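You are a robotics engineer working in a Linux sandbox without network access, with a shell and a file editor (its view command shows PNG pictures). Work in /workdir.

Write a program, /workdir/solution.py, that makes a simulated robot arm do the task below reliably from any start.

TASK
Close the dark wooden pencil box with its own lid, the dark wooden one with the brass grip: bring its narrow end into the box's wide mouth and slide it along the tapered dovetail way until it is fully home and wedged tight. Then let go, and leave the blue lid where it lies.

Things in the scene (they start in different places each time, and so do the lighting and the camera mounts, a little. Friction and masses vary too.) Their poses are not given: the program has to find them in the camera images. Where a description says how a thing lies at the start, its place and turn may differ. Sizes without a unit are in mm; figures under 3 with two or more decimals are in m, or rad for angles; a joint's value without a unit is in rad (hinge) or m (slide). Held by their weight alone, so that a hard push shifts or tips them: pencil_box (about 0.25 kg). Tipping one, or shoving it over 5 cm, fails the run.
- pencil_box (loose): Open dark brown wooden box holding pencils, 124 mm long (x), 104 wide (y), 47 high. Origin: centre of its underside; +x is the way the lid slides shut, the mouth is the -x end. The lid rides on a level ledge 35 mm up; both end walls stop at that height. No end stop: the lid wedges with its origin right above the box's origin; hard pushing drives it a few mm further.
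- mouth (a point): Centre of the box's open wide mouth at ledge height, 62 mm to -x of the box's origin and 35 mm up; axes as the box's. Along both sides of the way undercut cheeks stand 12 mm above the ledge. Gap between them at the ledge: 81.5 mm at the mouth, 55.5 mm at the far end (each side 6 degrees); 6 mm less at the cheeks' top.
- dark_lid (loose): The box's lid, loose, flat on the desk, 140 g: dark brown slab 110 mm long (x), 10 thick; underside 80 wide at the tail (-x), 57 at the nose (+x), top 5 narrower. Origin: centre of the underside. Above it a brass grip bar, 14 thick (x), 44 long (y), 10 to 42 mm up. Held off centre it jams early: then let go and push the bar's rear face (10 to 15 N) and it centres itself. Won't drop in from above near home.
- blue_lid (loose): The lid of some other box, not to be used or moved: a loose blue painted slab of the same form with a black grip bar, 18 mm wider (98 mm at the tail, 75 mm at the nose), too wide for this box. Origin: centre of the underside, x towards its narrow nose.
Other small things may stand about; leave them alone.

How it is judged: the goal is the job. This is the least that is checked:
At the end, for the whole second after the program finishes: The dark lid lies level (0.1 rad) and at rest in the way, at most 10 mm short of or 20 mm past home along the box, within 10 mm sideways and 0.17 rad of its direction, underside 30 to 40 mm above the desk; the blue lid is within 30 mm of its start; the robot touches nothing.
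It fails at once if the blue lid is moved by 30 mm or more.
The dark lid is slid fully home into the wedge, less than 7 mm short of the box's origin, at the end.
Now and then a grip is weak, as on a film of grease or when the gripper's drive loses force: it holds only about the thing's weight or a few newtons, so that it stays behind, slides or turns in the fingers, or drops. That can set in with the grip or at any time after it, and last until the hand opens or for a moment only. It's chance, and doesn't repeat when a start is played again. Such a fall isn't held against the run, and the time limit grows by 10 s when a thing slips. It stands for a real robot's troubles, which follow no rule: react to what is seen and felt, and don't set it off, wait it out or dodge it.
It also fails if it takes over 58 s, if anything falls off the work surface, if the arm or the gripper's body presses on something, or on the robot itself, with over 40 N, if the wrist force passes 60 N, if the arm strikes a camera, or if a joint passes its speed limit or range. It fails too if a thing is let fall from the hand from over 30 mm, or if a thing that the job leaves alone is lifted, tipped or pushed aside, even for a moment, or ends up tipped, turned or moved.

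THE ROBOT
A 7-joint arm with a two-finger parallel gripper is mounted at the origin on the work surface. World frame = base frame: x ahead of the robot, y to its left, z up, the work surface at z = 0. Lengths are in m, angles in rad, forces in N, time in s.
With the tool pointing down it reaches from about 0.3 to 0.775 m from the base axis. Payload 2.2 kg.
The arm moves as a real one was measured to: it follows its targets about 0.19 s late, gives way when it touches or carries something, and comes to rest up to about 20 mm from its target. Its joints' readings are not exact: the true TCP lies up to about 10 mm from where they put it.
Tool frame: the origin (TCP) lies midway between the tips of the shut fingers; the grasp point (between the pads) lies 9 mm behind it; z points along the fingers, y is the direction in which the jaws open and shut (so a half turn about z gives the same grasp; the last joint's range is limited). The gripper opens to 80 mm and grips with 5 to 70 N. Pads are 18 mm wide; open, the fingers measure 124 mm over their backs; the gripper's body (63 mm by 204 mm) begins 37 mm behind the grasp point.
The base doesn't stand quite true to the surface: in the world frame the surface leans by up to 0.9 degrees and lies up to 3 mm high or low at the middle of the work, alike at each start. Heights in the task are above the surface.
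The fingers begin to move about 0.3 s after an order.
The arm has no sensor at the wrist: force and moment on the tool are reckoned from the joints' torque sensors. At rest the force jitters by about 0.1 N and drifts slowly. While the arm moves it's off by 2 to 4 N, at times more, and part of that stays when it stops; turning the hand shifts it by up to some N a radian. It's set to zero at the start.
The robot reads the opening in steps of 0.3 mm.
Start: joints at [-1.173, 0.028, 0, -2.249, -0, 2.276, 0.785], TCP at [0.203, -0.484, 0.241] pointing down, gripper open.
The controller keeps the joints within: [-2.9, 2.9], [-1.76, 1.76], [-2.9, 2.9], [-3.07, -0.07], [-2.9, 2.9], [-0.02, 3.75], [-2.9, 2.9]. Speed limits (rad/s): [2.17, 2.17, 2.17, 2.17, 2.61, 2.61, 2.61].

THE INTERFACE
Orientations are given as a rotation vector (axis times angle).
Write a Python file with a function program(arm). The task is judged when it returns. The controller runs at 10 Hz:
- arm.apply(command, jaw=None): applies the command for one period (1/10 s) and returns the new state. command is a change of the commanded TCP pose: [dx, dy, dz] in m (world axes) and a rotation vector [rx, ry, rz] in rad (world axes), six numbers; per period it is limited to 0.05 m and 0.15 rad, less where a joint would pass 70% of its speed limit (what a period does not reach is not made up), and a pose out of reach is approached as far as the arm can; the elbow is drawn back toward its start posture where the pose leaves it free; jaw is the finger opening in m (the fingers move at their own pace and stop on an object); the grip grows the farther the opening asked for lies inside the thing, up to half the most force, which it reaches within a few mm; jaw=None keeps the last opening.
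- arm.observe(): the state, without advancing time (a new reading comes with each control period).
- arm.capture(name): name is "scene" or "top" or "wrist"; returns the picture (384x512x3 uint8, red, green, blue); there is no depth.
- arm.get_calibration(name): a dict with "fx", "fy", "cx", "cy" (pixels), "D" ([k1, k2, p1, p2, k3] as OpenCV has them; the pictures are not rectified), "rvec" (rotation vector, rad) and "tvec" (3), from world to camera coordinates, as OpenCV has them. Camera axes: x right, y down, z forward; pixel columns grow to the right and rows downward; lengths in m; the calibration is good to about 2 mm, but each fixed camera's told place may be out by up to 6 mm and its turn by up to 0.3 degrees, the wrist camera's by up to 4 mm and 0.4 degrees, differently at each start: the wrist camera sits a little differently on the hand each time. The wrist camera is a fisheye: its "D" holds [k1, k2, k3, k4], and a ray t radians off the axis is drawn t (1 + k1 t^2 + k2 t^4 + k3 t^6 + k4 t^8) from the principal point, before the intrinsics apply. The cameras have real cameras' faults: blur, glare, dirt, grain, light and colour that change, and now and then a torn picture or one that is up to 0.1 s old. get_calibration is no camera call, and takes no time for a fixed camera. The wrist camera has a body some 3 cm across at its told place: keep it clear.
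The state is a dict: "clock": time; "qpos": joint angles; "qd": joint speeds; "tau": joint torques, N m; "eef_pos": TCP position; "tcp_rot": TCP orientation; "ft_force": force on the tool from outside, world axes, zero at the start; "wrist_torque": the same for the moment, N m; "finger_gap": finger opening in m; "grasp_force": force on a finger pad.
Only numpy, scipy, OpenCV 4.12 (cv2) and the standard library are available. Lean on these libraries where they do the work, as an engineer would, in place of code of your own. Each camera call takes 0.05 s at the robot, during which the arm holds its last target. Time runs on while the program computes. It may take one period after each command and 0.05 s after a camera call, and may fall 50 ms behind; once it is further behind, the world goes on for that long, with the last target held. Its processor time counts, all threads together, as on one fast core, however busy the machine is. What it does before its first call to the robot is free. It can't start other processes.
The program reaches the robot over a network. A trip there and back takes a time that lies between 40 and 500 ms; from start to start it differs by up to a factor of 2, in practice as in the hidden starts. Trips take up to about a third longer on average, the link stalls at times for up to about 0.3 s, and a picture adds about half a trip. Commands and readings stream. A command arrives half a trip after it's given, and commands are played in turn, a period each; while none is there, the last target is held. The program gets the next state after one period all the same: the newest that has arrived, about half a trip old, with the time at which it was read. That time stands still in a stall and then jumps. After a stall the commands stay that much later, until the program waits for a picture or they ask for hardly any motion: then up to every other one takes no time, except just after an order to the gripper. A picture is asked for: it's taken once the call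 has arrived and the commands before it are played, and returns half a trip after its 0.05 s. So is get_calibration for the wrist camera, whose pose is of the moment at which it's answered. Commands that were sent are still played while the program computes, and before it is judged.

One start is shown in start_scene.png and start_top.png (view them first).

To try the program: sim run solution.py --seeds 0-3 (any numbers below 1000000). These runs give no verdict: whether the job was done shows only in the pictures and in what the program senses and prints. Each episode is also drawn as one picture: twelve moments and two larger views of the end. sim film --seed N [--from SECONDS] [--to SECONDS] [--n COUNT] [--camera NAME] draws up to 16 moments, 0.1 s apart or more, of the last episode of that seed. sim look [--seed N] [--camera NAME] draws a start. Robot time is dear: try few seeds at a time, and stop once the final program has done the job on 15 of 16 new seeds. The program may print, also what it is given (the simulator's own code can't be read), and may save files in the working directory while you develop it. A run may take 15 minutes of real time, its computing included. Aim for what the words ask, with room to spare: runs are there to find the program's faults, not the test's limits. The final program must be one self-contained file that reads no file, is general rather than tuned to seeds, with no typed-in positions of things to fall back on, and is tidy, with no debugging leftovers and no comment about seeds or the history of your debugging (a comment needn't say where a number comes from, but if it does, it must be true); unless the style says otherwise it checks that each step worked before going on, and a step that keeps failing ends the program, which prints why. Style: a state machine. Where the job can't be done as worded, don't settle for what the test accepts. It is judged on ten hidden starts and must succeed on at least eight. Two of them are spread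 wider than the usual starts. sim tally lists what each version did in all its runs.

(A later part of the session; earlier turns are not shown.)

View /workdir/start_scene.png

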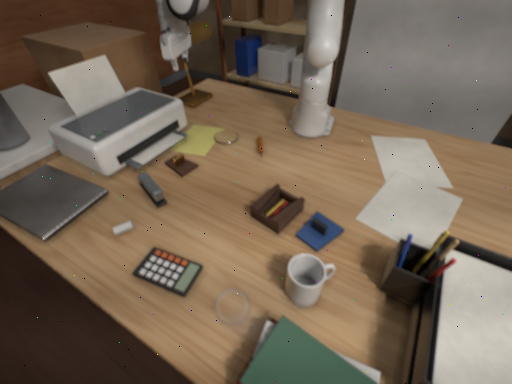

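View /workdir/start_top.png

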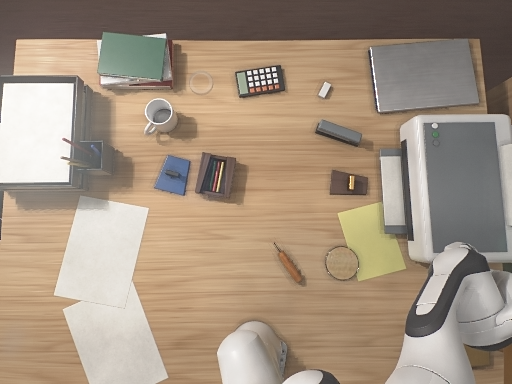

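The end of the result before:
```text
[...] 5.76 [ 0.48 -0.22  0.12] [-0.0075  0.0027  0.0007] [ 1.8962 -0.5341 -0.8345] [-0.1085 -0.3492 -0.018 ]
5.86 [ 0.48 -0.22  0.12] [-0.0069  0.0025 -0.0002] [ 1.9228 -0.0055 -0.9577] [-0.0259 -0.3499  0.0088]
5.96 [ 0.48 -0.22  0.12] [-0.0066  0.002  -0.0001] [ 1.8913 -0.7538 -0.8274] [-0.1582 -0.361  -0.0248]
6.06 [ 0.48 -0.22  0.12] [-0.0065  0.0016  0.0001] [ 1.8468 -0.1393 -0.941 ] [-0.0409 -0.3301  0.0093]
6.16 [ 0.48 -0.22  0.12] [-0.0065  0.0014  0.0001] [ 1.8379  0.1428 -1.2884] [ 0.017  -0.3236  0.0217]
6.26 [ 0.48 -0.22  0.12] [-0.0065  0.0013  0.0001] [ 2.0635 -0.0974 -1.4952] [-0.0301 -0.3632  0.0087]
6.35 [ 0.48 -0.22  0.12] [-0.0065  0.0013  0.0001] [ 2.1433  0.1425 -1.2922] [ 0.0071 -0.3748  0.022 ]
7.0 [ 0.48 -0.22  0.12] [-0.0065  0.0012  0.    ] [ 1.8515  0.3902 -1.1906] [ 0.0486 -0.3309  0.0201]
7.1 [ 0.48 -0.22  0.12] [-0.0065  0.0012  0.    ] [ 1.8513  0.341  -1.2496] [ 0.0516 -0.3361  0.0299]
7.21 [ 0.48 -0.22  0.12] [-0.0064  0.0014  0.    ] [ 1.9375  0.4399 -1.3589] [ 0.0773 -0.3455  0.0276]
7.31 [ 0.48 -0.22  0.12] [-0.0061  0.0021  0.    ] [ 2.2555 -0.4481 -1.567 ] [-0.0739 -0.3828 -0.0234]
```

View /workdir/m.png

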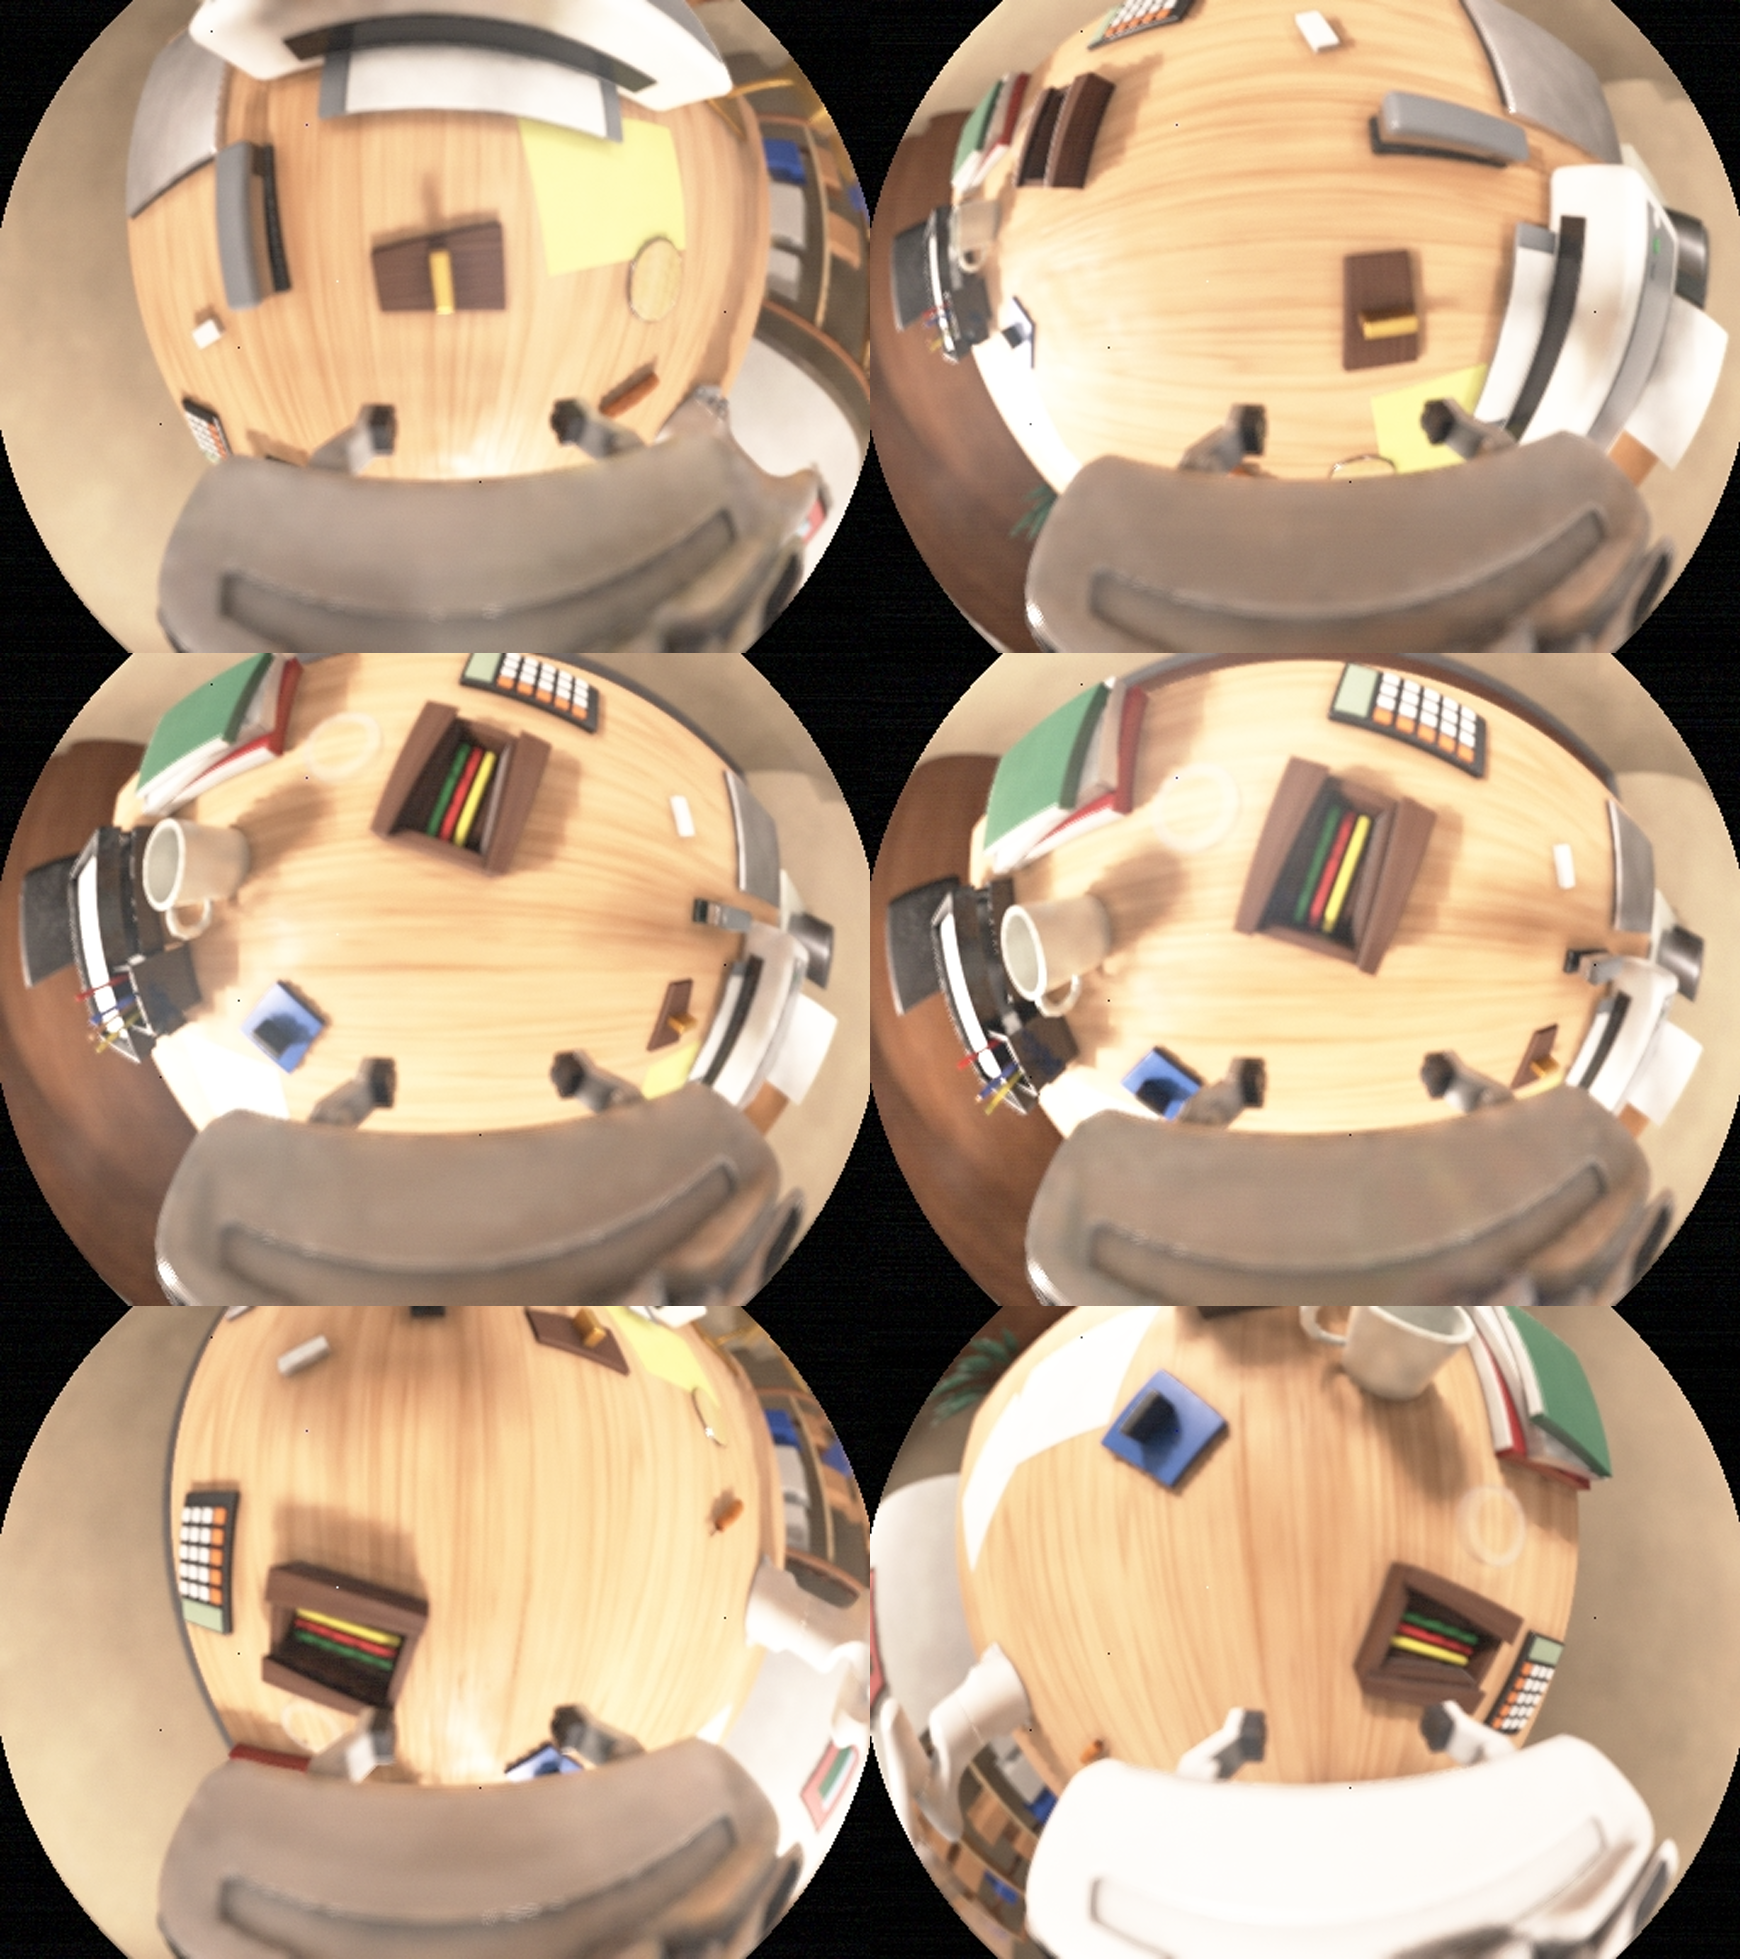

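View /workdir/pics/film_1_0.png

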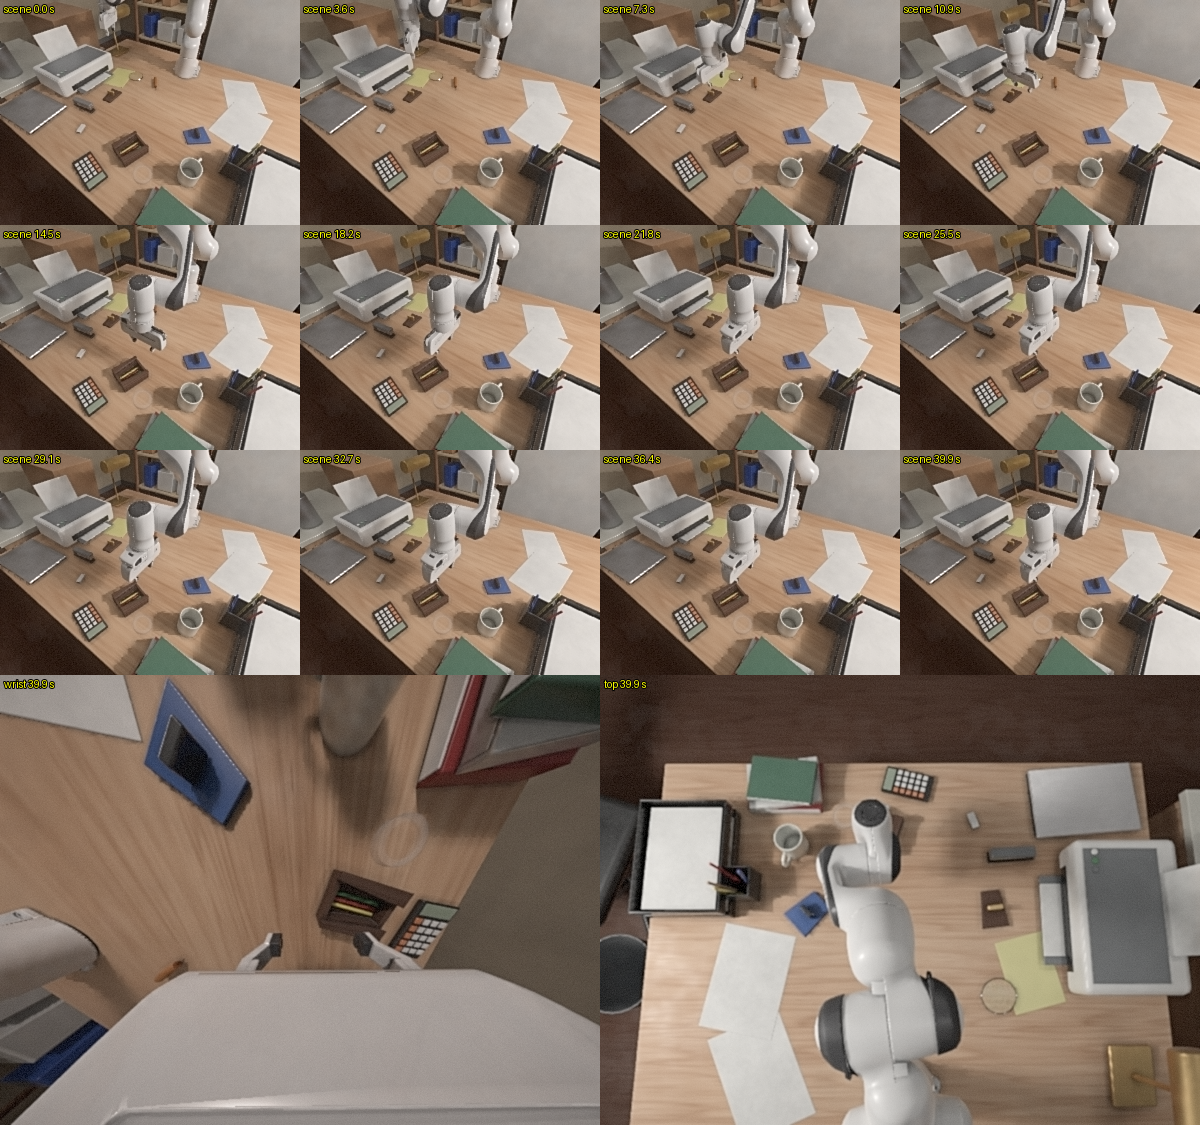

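```bash
cd /workdir; mkdir -p looks; time (for s in $(seq 0 71); do for c in top scene; do f=$(sim look --seed $s --camera $c | sed 's/picture: //'); cp $f looks/${c}_$s.png; done; done); python3 - <<'E'
import cv2,numpy as np,pickle
ims=[cv2.imread(f'looks/top_{s}.png')[60:260,80:420] for s in range(12,72)]
for i,m in enumerate(ims): cv2.putText(m,str(i+12),(120,190),0,.6,(0,0,255),2)
cv2.imwrite('m.png',np.vstack([np.hstack(ims[i:i+6]) for i in range(0,60,6)]))
rec,log=pickle.load(open('d/p1.pkl','rb'))
W={r['tag']:r['im'][...,::-1] for r in rec if r['cam']=='wrist'}
cr=[W['e'][50:200,200:350],W['f'][120:270,130:280],W['g'][120:270,260:410],W['b'][80:230,185:335]]
cr=[cv2.resize((255*(c/255.)**.7).astype(np.uint8),None,fx=5,fy=5,interpolation=cv2.INTER_CUBIC) for c in cr]
cv2.imwrite('m2.png',np.vstack([np.hstack(cr[:2]),np.hstack(cr[2:])]))
E
```

View /workdir/m.png

View /workdir/m2.png

```text

real	2m5.991s
user	0m3.438s
sys	0m0.935s
```

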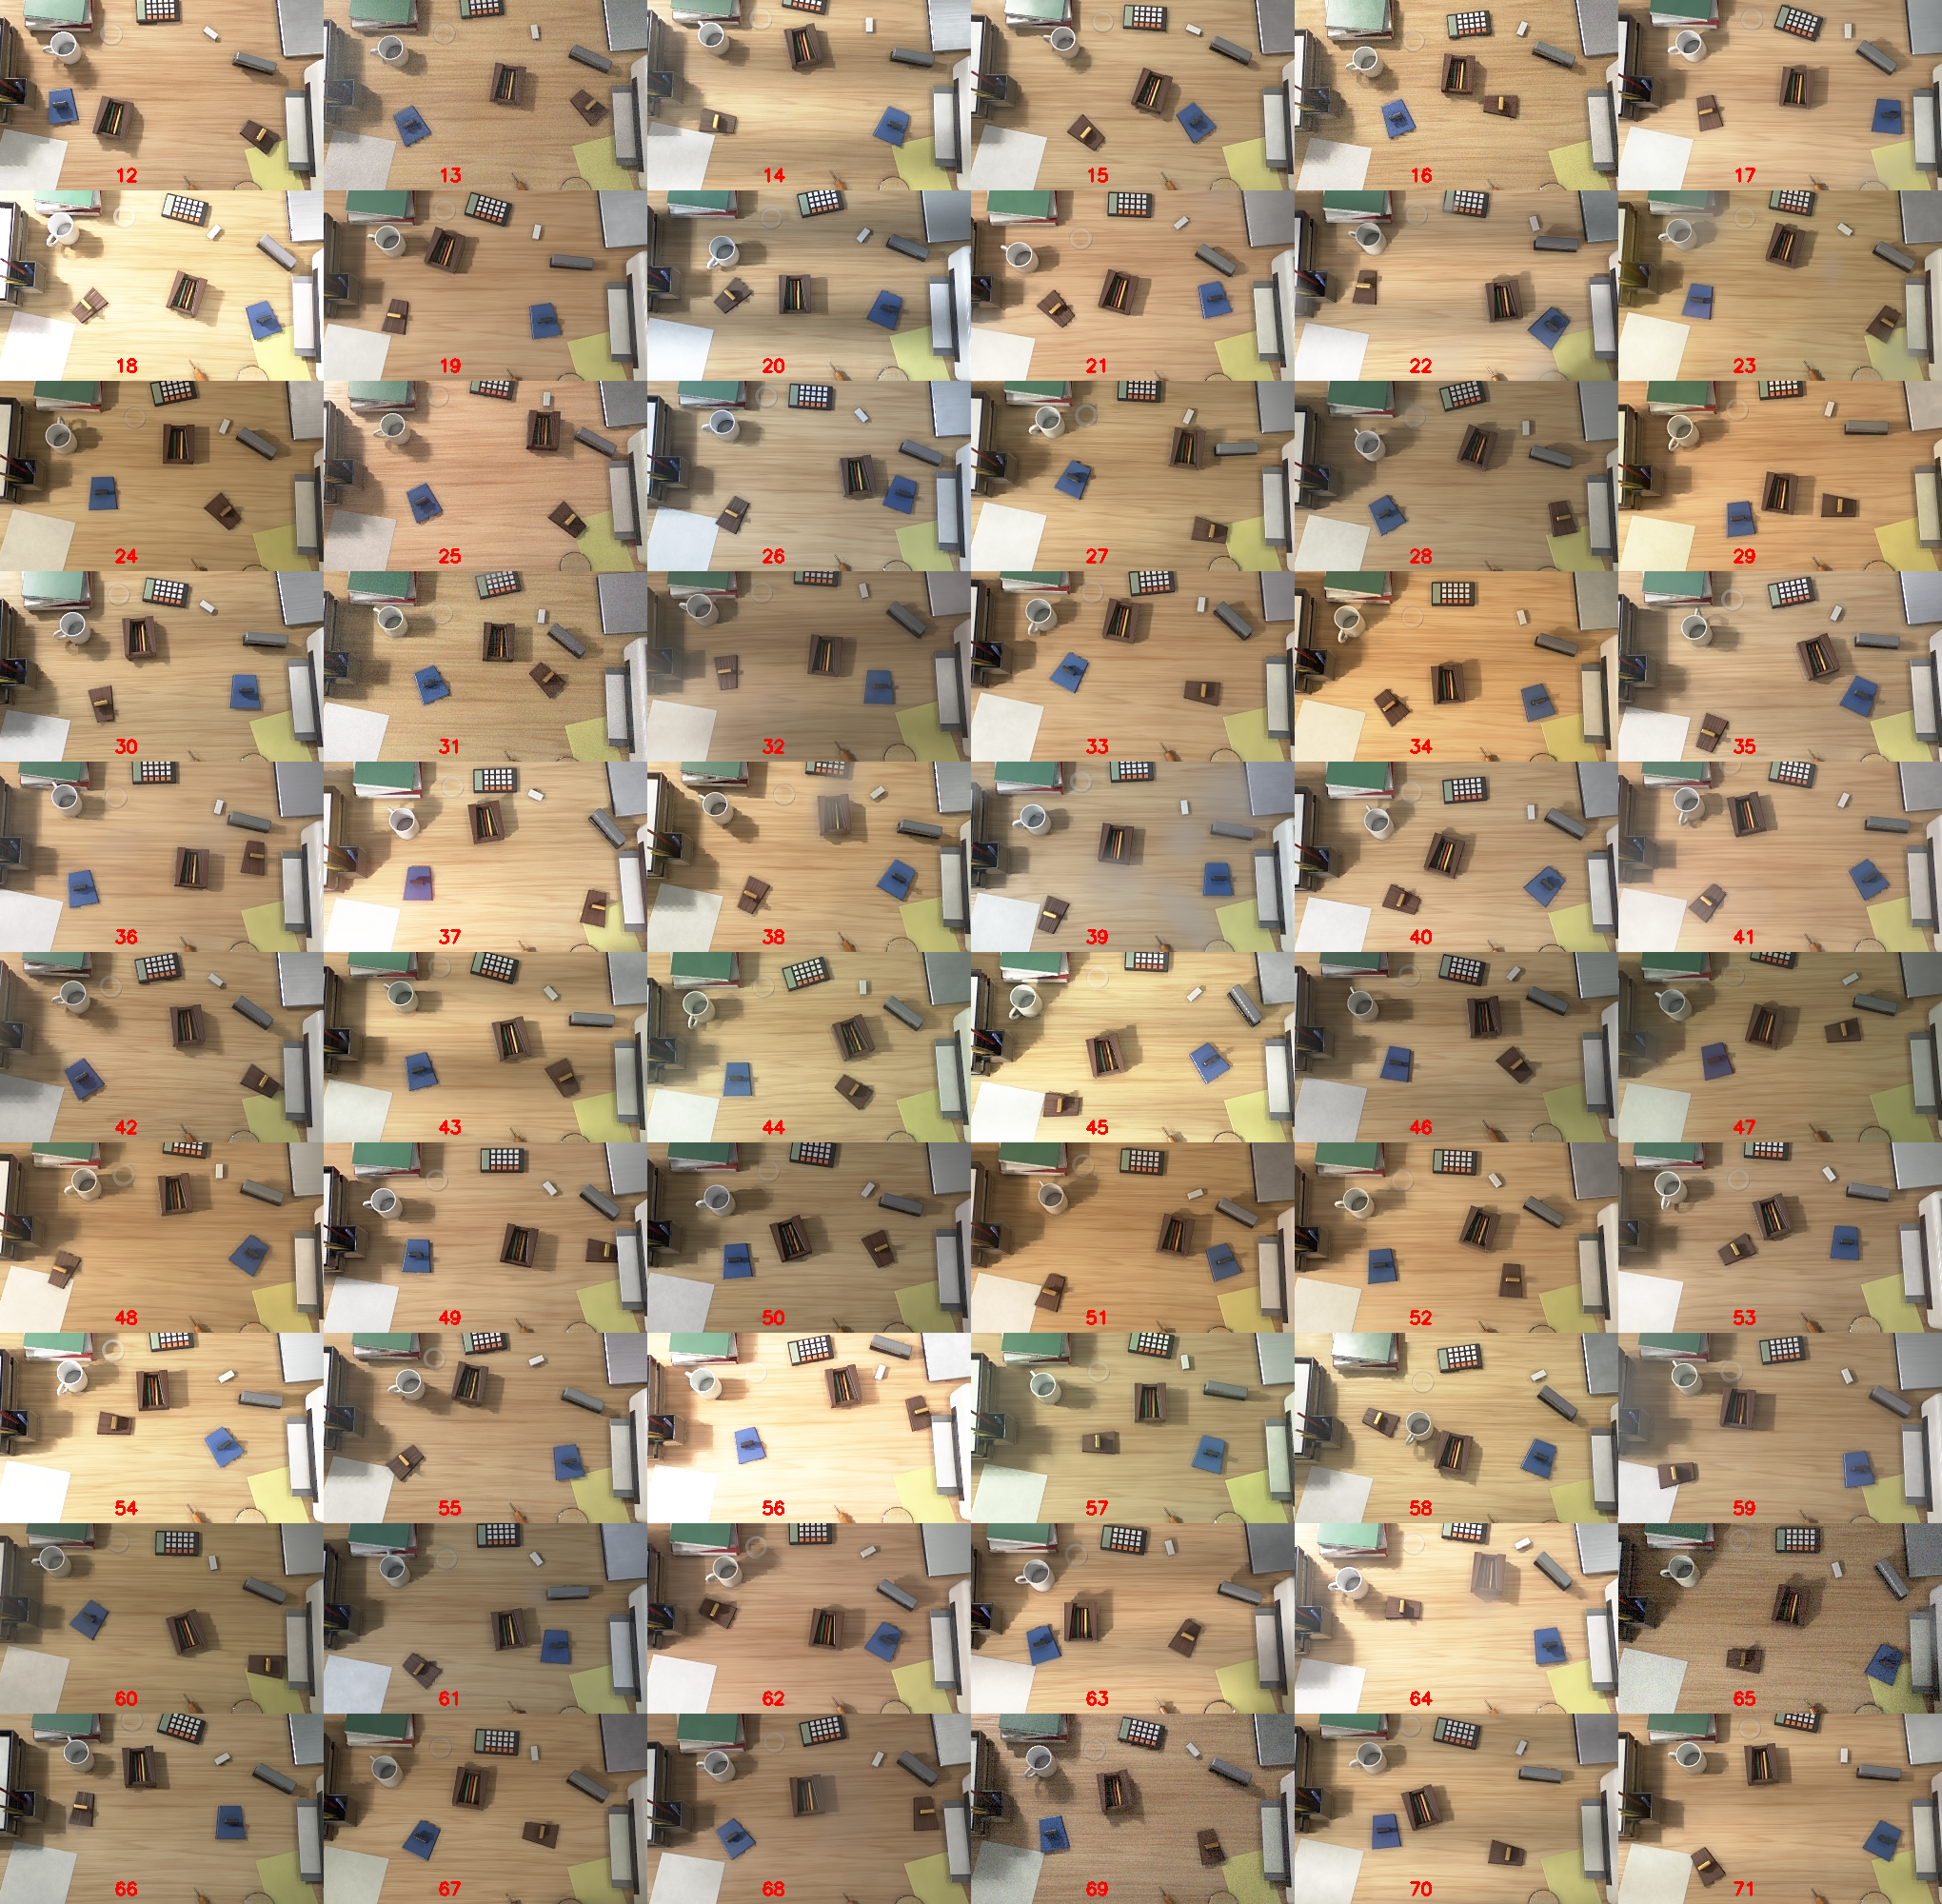

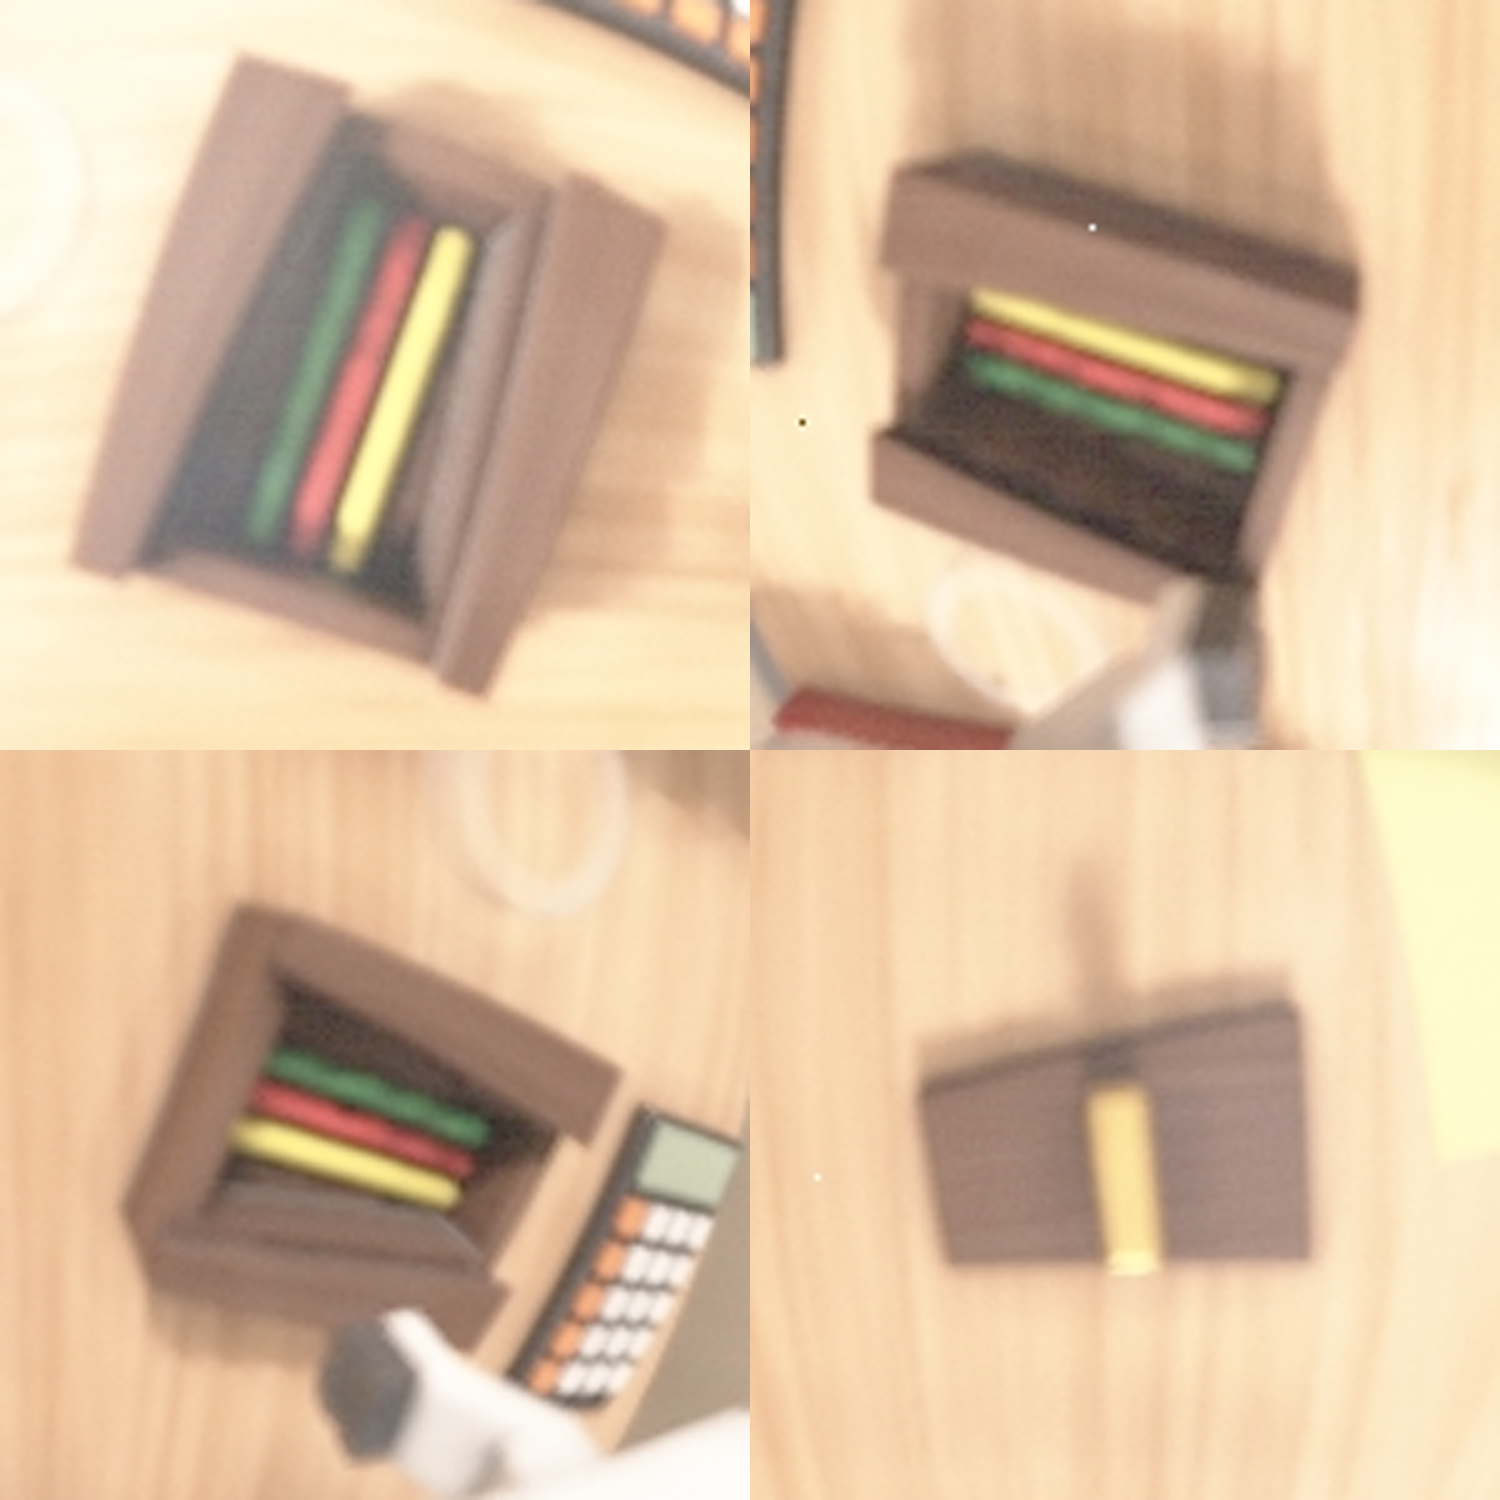

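```bash
cd /workdir; cat > kin.py <<'E'
import numpy as np
from scipy.spatial.transform import Rotation as R
DH=[(0,.333,0),(0,0,-1),(0,.316,1),(.0825,0,1),(-.0825,.384,-1),(0,0,1),(.088,0,1)]
def fk(q,L=.107+.1034):
    T=np.eye(4);ax=[];o=[]
    for (a,d,al),t in zip(DH,q):
        ca,sa=np.cos(al*np.pi/2),np.sin(al*np.pi/2);c,s=np.cos(t),np.sin(t)
        T=T@np.array([[c,-s,0,a],[s*ca,c*ca,-sa,-d*sa],[s*sa,c*sa,ca,d*ca],[0,0,0,1]]);ax.append(T[:3,2]);o.append(T[:3,3])
    p=T[:3,3]+L*T[:3,2];ax=np.array(ax)
    return p,R.from_matrix(T[:3,:3])*R.from_euler('z',-np.pi/4),np.vstack([np.cross(ax,p-np.array(o)).T,ax.T])
E
cat > a2.py <<'E'
import pickle;from kin import *
np.set_printoptions(precision=1,suppress=True,linewidth=220)
rec,log=pickle.load(open('d/p1.pkl','rb'))
s=log[100][2];p,r,J=fk(s['qpos']);print(r.inv().apply(s['eef_pos']-p)*1e3,(r.inv()*R.from_rotvec(s['tcp_rot'])).as_rotvec()*1e3)
for i,(cp,cr,s) in enumerate(log):
    if (i<196 and i%4!=3) or (i>=196 and i%8!=3): continue
    p,r,J=fk(s['qpos'],.2194);e=np.r_[cp-s['eef_pos'],(R.from_rotvec(cr)*R.from_rotvec(s['tcp_rot']).inv()).as_rotvec()]
    print(i,'eq',np.linalg.pinv(J)@e*1e3,'qd',(s['qd']*1e3).round(), (s['qpos']-log[195][2]['qpos'])*1e3 if i>195 else '')
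E
python3 a2.py
```

```text
[-0.  -0.   8.8] [0. 0. 0.]
3 eq [ 28.  -39.3  26.6 -46.6  -0.9   7.7  40.2] qd [37. -1. 26. -2. -0.  3.  1.] 
7 eq [  53.7  -96.    52.5 -100.9    6.4   19.4   89.6] qd [ 199. -139.  176. -158.    0.    1.  260.] 
11 eq [ 60.  -70.5  62.9 -69.3  23.9  14.7  94.5] qd [ 277. -146.  213. -133.   36.   -2.  334.] 
15 eq [ 49.1 -29.1  53.4 -21.2  21.4   4.2  82.7] qd [277. -17. 163.   1.  15.  -1. 313.] 
19 eq [16.5 -6.8 18.1  6.5 14.1 -1.8 38.3] qd [191.   1.  26.   4.  -2.   1. 160.] 
23 eq [ 0.6 -5.4  0.6  4.6 10.8 -1.6 16.3] qd [ 58.   1. -69.   1.  -0.   1.  -1.] 
27 eq [ 1.6 -4.8  2.3  4.6  7.2 -1.5 19. ] qd [ 76.   2. -73.   1.   1.   1.  -2.] 
31 eq [ 3.6 27.7 11.2  2.2 -1.6 32.7 83.1] qd [ 60.   2. -40.  -1.  -1.   1. 144.] 
35 eq [  7.   70.4  15.9   1.8 -19.4  78.7 148.8] qd [ 83. 196. -12.  -0.  -7. 191. 416.] 
39 eq [ 17.   84.3   5.7  18.9 -28.7  77.1 169.3] qd [114. 248. -35.   1. -64. 239. 545.] 
43 eq [ 24.   78.5  -7.8  33.7 -26.1  58.9 139.7] qd [134. 250. -72.  69. -42. 171. 470.] 
47 eq [ 15.8  34.1  -9.5  21.2 -16.   31.8  63.9] qd [100. 148. -65.  63.  -0.  77. 220.] 
51 eq [ 7.7  8.6 -5.   7.9 -9.5 21.7 26.5] qd [ 30.   1. -33.   8.   0.   1.   2.] 
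55 eq [ 6.4  8.4 -3.1  6.9 -4.8 21.7 23.2] qd [ 29.  -1. -31.   1.   2.   1.  -0.] 
59 eq [ -16.5    8.7   17.6    7.   -13.6   21.4 -127.2] qd [  17.    2.    1.   -2.   -1.    2. -194.] 
63 eq [ -38.     9.1   37.5    6.9  -22.1   20.6 -269.9] qd [ -15.   -0.   22.    1.  -30.    3. -878.] 
67 eq [ -43.8   10.7   41.9    7.3  -26.1   18.4 -306.9] qd [ -124.     1.   117.     1.   -45.     3. -1131.] 
71 eq [ -34.9   12.5   34.1    7.7  -26.1   17.  -253.9] qd [  -88.     1.    87.    -2.   -33.     3. -1015.] 
75 eq [-11.   11.6  10.7   7.6 -16.3  16.8 -91.6] qd [  -3.    2.    4.   -0.   -1.    0. -521.] 
79 eq [  0.5  11.   -0.6   7.4 -10.   16.9 -11.4] qd [  0.   1.  -0.  -0.  -1.   2. -29.] 
83 eq [ 0.7 10.6  0.2  7.3 -6.4 16.5 -8.1] qd [ 55.   0. -55.  -1.  -2.   1. -11.] 
87 eq [ 31.9  -7.4  18.4 -12.9   0.1  18.5  46.7] qd [104.  -2. -12.  -0.   1.  -1.   0.] 
91 eq [ 67.6 -33.4  31.8 -36.4  -0.7  15.7 120.5] qd [337.   1.   6.  -2.   2.  -3. 340.] 
95 eq [ 78.9 -26.5  32.9  -9.4  -9.8  -7.1 138.3] qd [356. -18.  77.  -2.   1.   1. 438.] 
99 eq [ 66.3  11.7  17.7  45.6 -24.  -43.2 117.9] qd [334.   1.  33.  79.  -1.  -0. 363.] 
103 eq [ 27.9  26.5  -2.2  46.3 -21.8 -40.8  57. ] qd [181.  61.  -3. 116.   0. -55. 170.] 
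107 eq [  8.8   9.8  -7.6  24.2 -12.7 -33.6  27.3] qd [ 48.   9. -69.   9.  -1.   1.  -1.] 
111 eq [  6.4   8.4  -2.7  22.8  -2.8 -33.3  20.3] qd [ 60.   0. -56.   2.  -2.  -0.   0.] 
115 eq [  6.2  74.7  -6.1 101.9  -5.2 -48.1  15.7] qd [ 52.  73. -56. 116.  -1. -28.   1.] 
119 eq [  6.2 101.6  -6.3 137.7  -5.2 -58.5   6.3] qd [ 48. 300. -61. 383.   1. -85.   0.] 
123 eq [  1.3  21.2   1.6  42.8   3.2 -41.1  -1.1] qd [ 37. 141. -38. 171.  -1. -36.   0.] 
127 eq [ -2.8   6.6   4.8  23.3   8.7 -35.8  -5.6] qd [ 29.  -0. -28.   5.  16.  -2.   0.] 
131 eq [  3.1   6.   -1.9  22.8  14.6 -35.5  29.8] qd [ 8.  1. -9.  1. 17. -2. -0.] 
135 eq [ 44.1   4.6 -40.7  22.2  32.8 -34.9 221.8] qd [ 120.   -1. -126.    3.   85.    0.  567.] 
139 eq [ 55.3   6.  -54.6  22.7  46.4 -34.8 296.1] qd [ 178.   -0. -183.    2.  116.  -10. 1007.] 
143 eq [ 60.7   9.7 -61.4  23.9  54.6 -32.7 336.7] qd [ 162.    0. -166.   -3.  111.  -18. 1085.] 
147 eq [ 29.   10.5 -30.   23.6  35.8 -27.1 179.9] qd [ 80.   7. -81.   3.  57. -10. 784.] 
151 eq [  0.7   7.6  -0.9  21.6  15.7 -22.9  30.9] qd [  1.   1.   1.   2.   0.   0. 168.] 
155 eq [ -2.9   7.2   2.8  21.4  13.2 -22.6  12.1] qd [ 1. -1.  3.  0.  1.  1. 14.] 
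159 eq [ -6.1   5.8   5.1  20.3  -1.8 -21.5 -22.7] qd [-8. -0. 11.  1. -8. -0.  1.] 
163 eq [ -46.5    1.8   43.1   17.3  -20.2  -18.1 -213.9] qd [-136.    1.  146.    7. -107.    0. -528.] 
167 eq [ -68.1    0.5   67.8   15.1  -39.4  -17.1 -340.6] qd [-197.   -0.  199.    3. -138.    0. -991.] 
171 eq [ -77.8    4.3   79.    15.7  -49.5  -19.7 -401.2] qd [ -223.    -1.   230.    -1.  -153.     1. -1360.] 
175 eq [ -79.7   11.8   82.5   17.7  -55.2  -25.2 -422.9] qd [ -193.     6.   204.     1.  -131.     0. -1417.] 
179 eq [ -70.1   14.5   73.7   20.1  -54.6  -31.5 -383.1] qd [ -156.    17.   161.     1.  -103.    -0. -1362.] 
183 eq [ -49.6   13.6   53.4   21.4  -45.4  -35.1 -285.2] qd [  -76.    12.    78.    -1.   -49.    -3. -1060.] 
187 eq [ -16.3    8.9   18.9   20.4  -23.8  -31.  -115.3] qd [   1.    2.    0.   -1.    1.    1. -511.] 
191 eq [ -1.4   6.4   4.2  19.6 -11.3 -29.  -36.2] qd [ 45.   1. -59.  -1.   0.   0. -46.] 
195 eq [ -4.1   2.8   7.4  17.1  -4.5 -26.6 -35.5] qd [ 95.  -1. -97.   9.  67.  -2. -44.] 
203 eq [ -5.4   0.4   7.6  14.6  -4.  -25.4 -35.8] qd [ 63.   1. -64.   3.  48.  -1. -33.] [ 68.1   0.  -70.5   9.4  50.   -0.  -33. ]
211 eq [ -5.7   2.2   7.7  16.5  -3.8 -26.9 -36.1] qd [ 49.  -2. -50.   3.  36.  -1. -22.] [ 107.2   -0.  -111.6   15.2   79.    -0.   -52.3]
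219 eq [ -5.9   5.4   7.8  19.9  -3.7 -29.3 -36.3] qd [ 38.  -1. -38.   4.  25.   1. -15.] [ 134.9    0.  -140.8   19.9   99.7   -0.   -66. ]
227 eq [ -6.1   9.    7.8  23.2  -3.6 -29.5 -36.5] qd [ 26.  -2. -26.   4.  18.  -1. -13.] [ 158.9    0.2 -166.1   24.9  117.7   -2.5  -77.9]
235 eq [ -6.3   9.1   7.9  23.6  -3.6 -29.6 -36.5] qd [ 17.   7. -18.  10.  14.  -1.  -8.] [ 175.7    4.4 -184.    32.8  130.4   -5.5  -86.5]
243 eq [ -6.6   8.5   7.6  22.9  -3.6 -29.4 -35.9] qd [ 16.   1. -12.   1.  10.   1.  -0.] [ 190.7    5.2 -195.9   34.5  139.3   -6.   -89.8]
251 eq [ -6.5   8.4   7.4  22.9  -3.6 -29.3 -35.2] qd [ 13.  -0. -10.   2.   6.   1.   2.] [ 201.9    5.6 -204.4   35.4  145.6   -6.3  -91.4]
259 eq [ -6.4   8.4   7.3  22.9  -3.6 -29.3 -34.7] qd [12.  1. -8.  1.  4. -1.  3.] [ 210.7    6.1 -210.4   36.4  150.    -6.6  -91.6]
267 eq [ -6.4   8.4   7.2  22.8  -3.6 -29.3 -34.2] qd [ 4.  2. -6.  0.  4. -1.  0.] [ 219.     6.7 -215.9   37.5  154.    -7.   -91.6]
275 eq [ -5.8   8.3   6.9  22.8  -3.7 -29.3 -32.4] qd [ 1. -3. -5.  2.  1.  1.  1.] [ 224.3    7.3 -218.5   38.5  156.3   -7.5  -91.6]
283 eq [ -5.9   8.2   7.2  21.8  -3.9 -25.5 -33.3] qd [ 3.  0. -1.  2.  3. -1.  1.] [ 226.5   11.1 -221.    39.5  157.8   -7.5  -91.6]
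291 eq [ -6.1   8.3   7.3  20.8  -4.1 -21.8 -33.8] qd [ 3. -1. -0.  2.  0.  0.  1.] [ 228.2   14.5 -222.7   40.4  158.8   -7.5  -91.6]
299 eq [ -6.2   8.5   7.4  19.9  -4.2 -18.2 -34.2] qd [ 2.  1. -3.  3. -2. -1. -2.] [ 229.4   18.  -224.    41.4  159.6   -7.5  -91.6]
307 eq [ -6.3   8.6   7.4  18.9  -4.4 -14.5 -34.4] qd [-0. -1. -1.  1.  1.  0. -1.] [ 230.3   21.5 -224.8   42.4  160.1   -7.5  -91.6]
315 eq [ -6.3   8.8   7.4  18.   -4.6 -10.9 -34.5] qd [ 0. -1. -0. -1.  0.  0.  1.] [ 230.8   25.1 -225.4   43.3  160.5   -7.5  -91.6]
323 eq [ -7.5  -0.4   8.2   8.2  -3.6 -10.4 -36.5] qd [-0.  1. -0. -0.  0. -0. -3.] [ 230.9   25.1 -227.9   43.5  161.1   -7.5  -93.3]
331 eq [ -8.5  -9.7   8.5  -1.4  -2.7 -10.  -37.6] qd [ 1.  4. -1. -2.  0.  2. -0.] [ 230.9   25.1 -230.2   43.5  161.8   -7.5  -96.1]
339 eq [ -9.5 -18.9   8.9 -11.   -1.7  -9.6 -38.7] qd [-1. -1.  1.  1.  1. -1. -0.] [ 230.9   25.1 -232.4   43.5  162.4   -7.5  -98.8]
347 eq [-10.5 -26.6   9.3 -20.5  -0.7  -9.3 -39.9] qd [ 1.  0.  2.  0. -0.  2. -1.] [ 230.9   23.6 -234.7   43.5  163.    -7.5 -101.4]
355 eq [-11.6 -32.2   9.6 -29.9   0.3  -9.  -41.2] qd [ 1.  2. -2.  2. -0. -2. -2.] [ 230.9   19.9 -236.9   43.5  163.5   -7.5 -103.9]
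```

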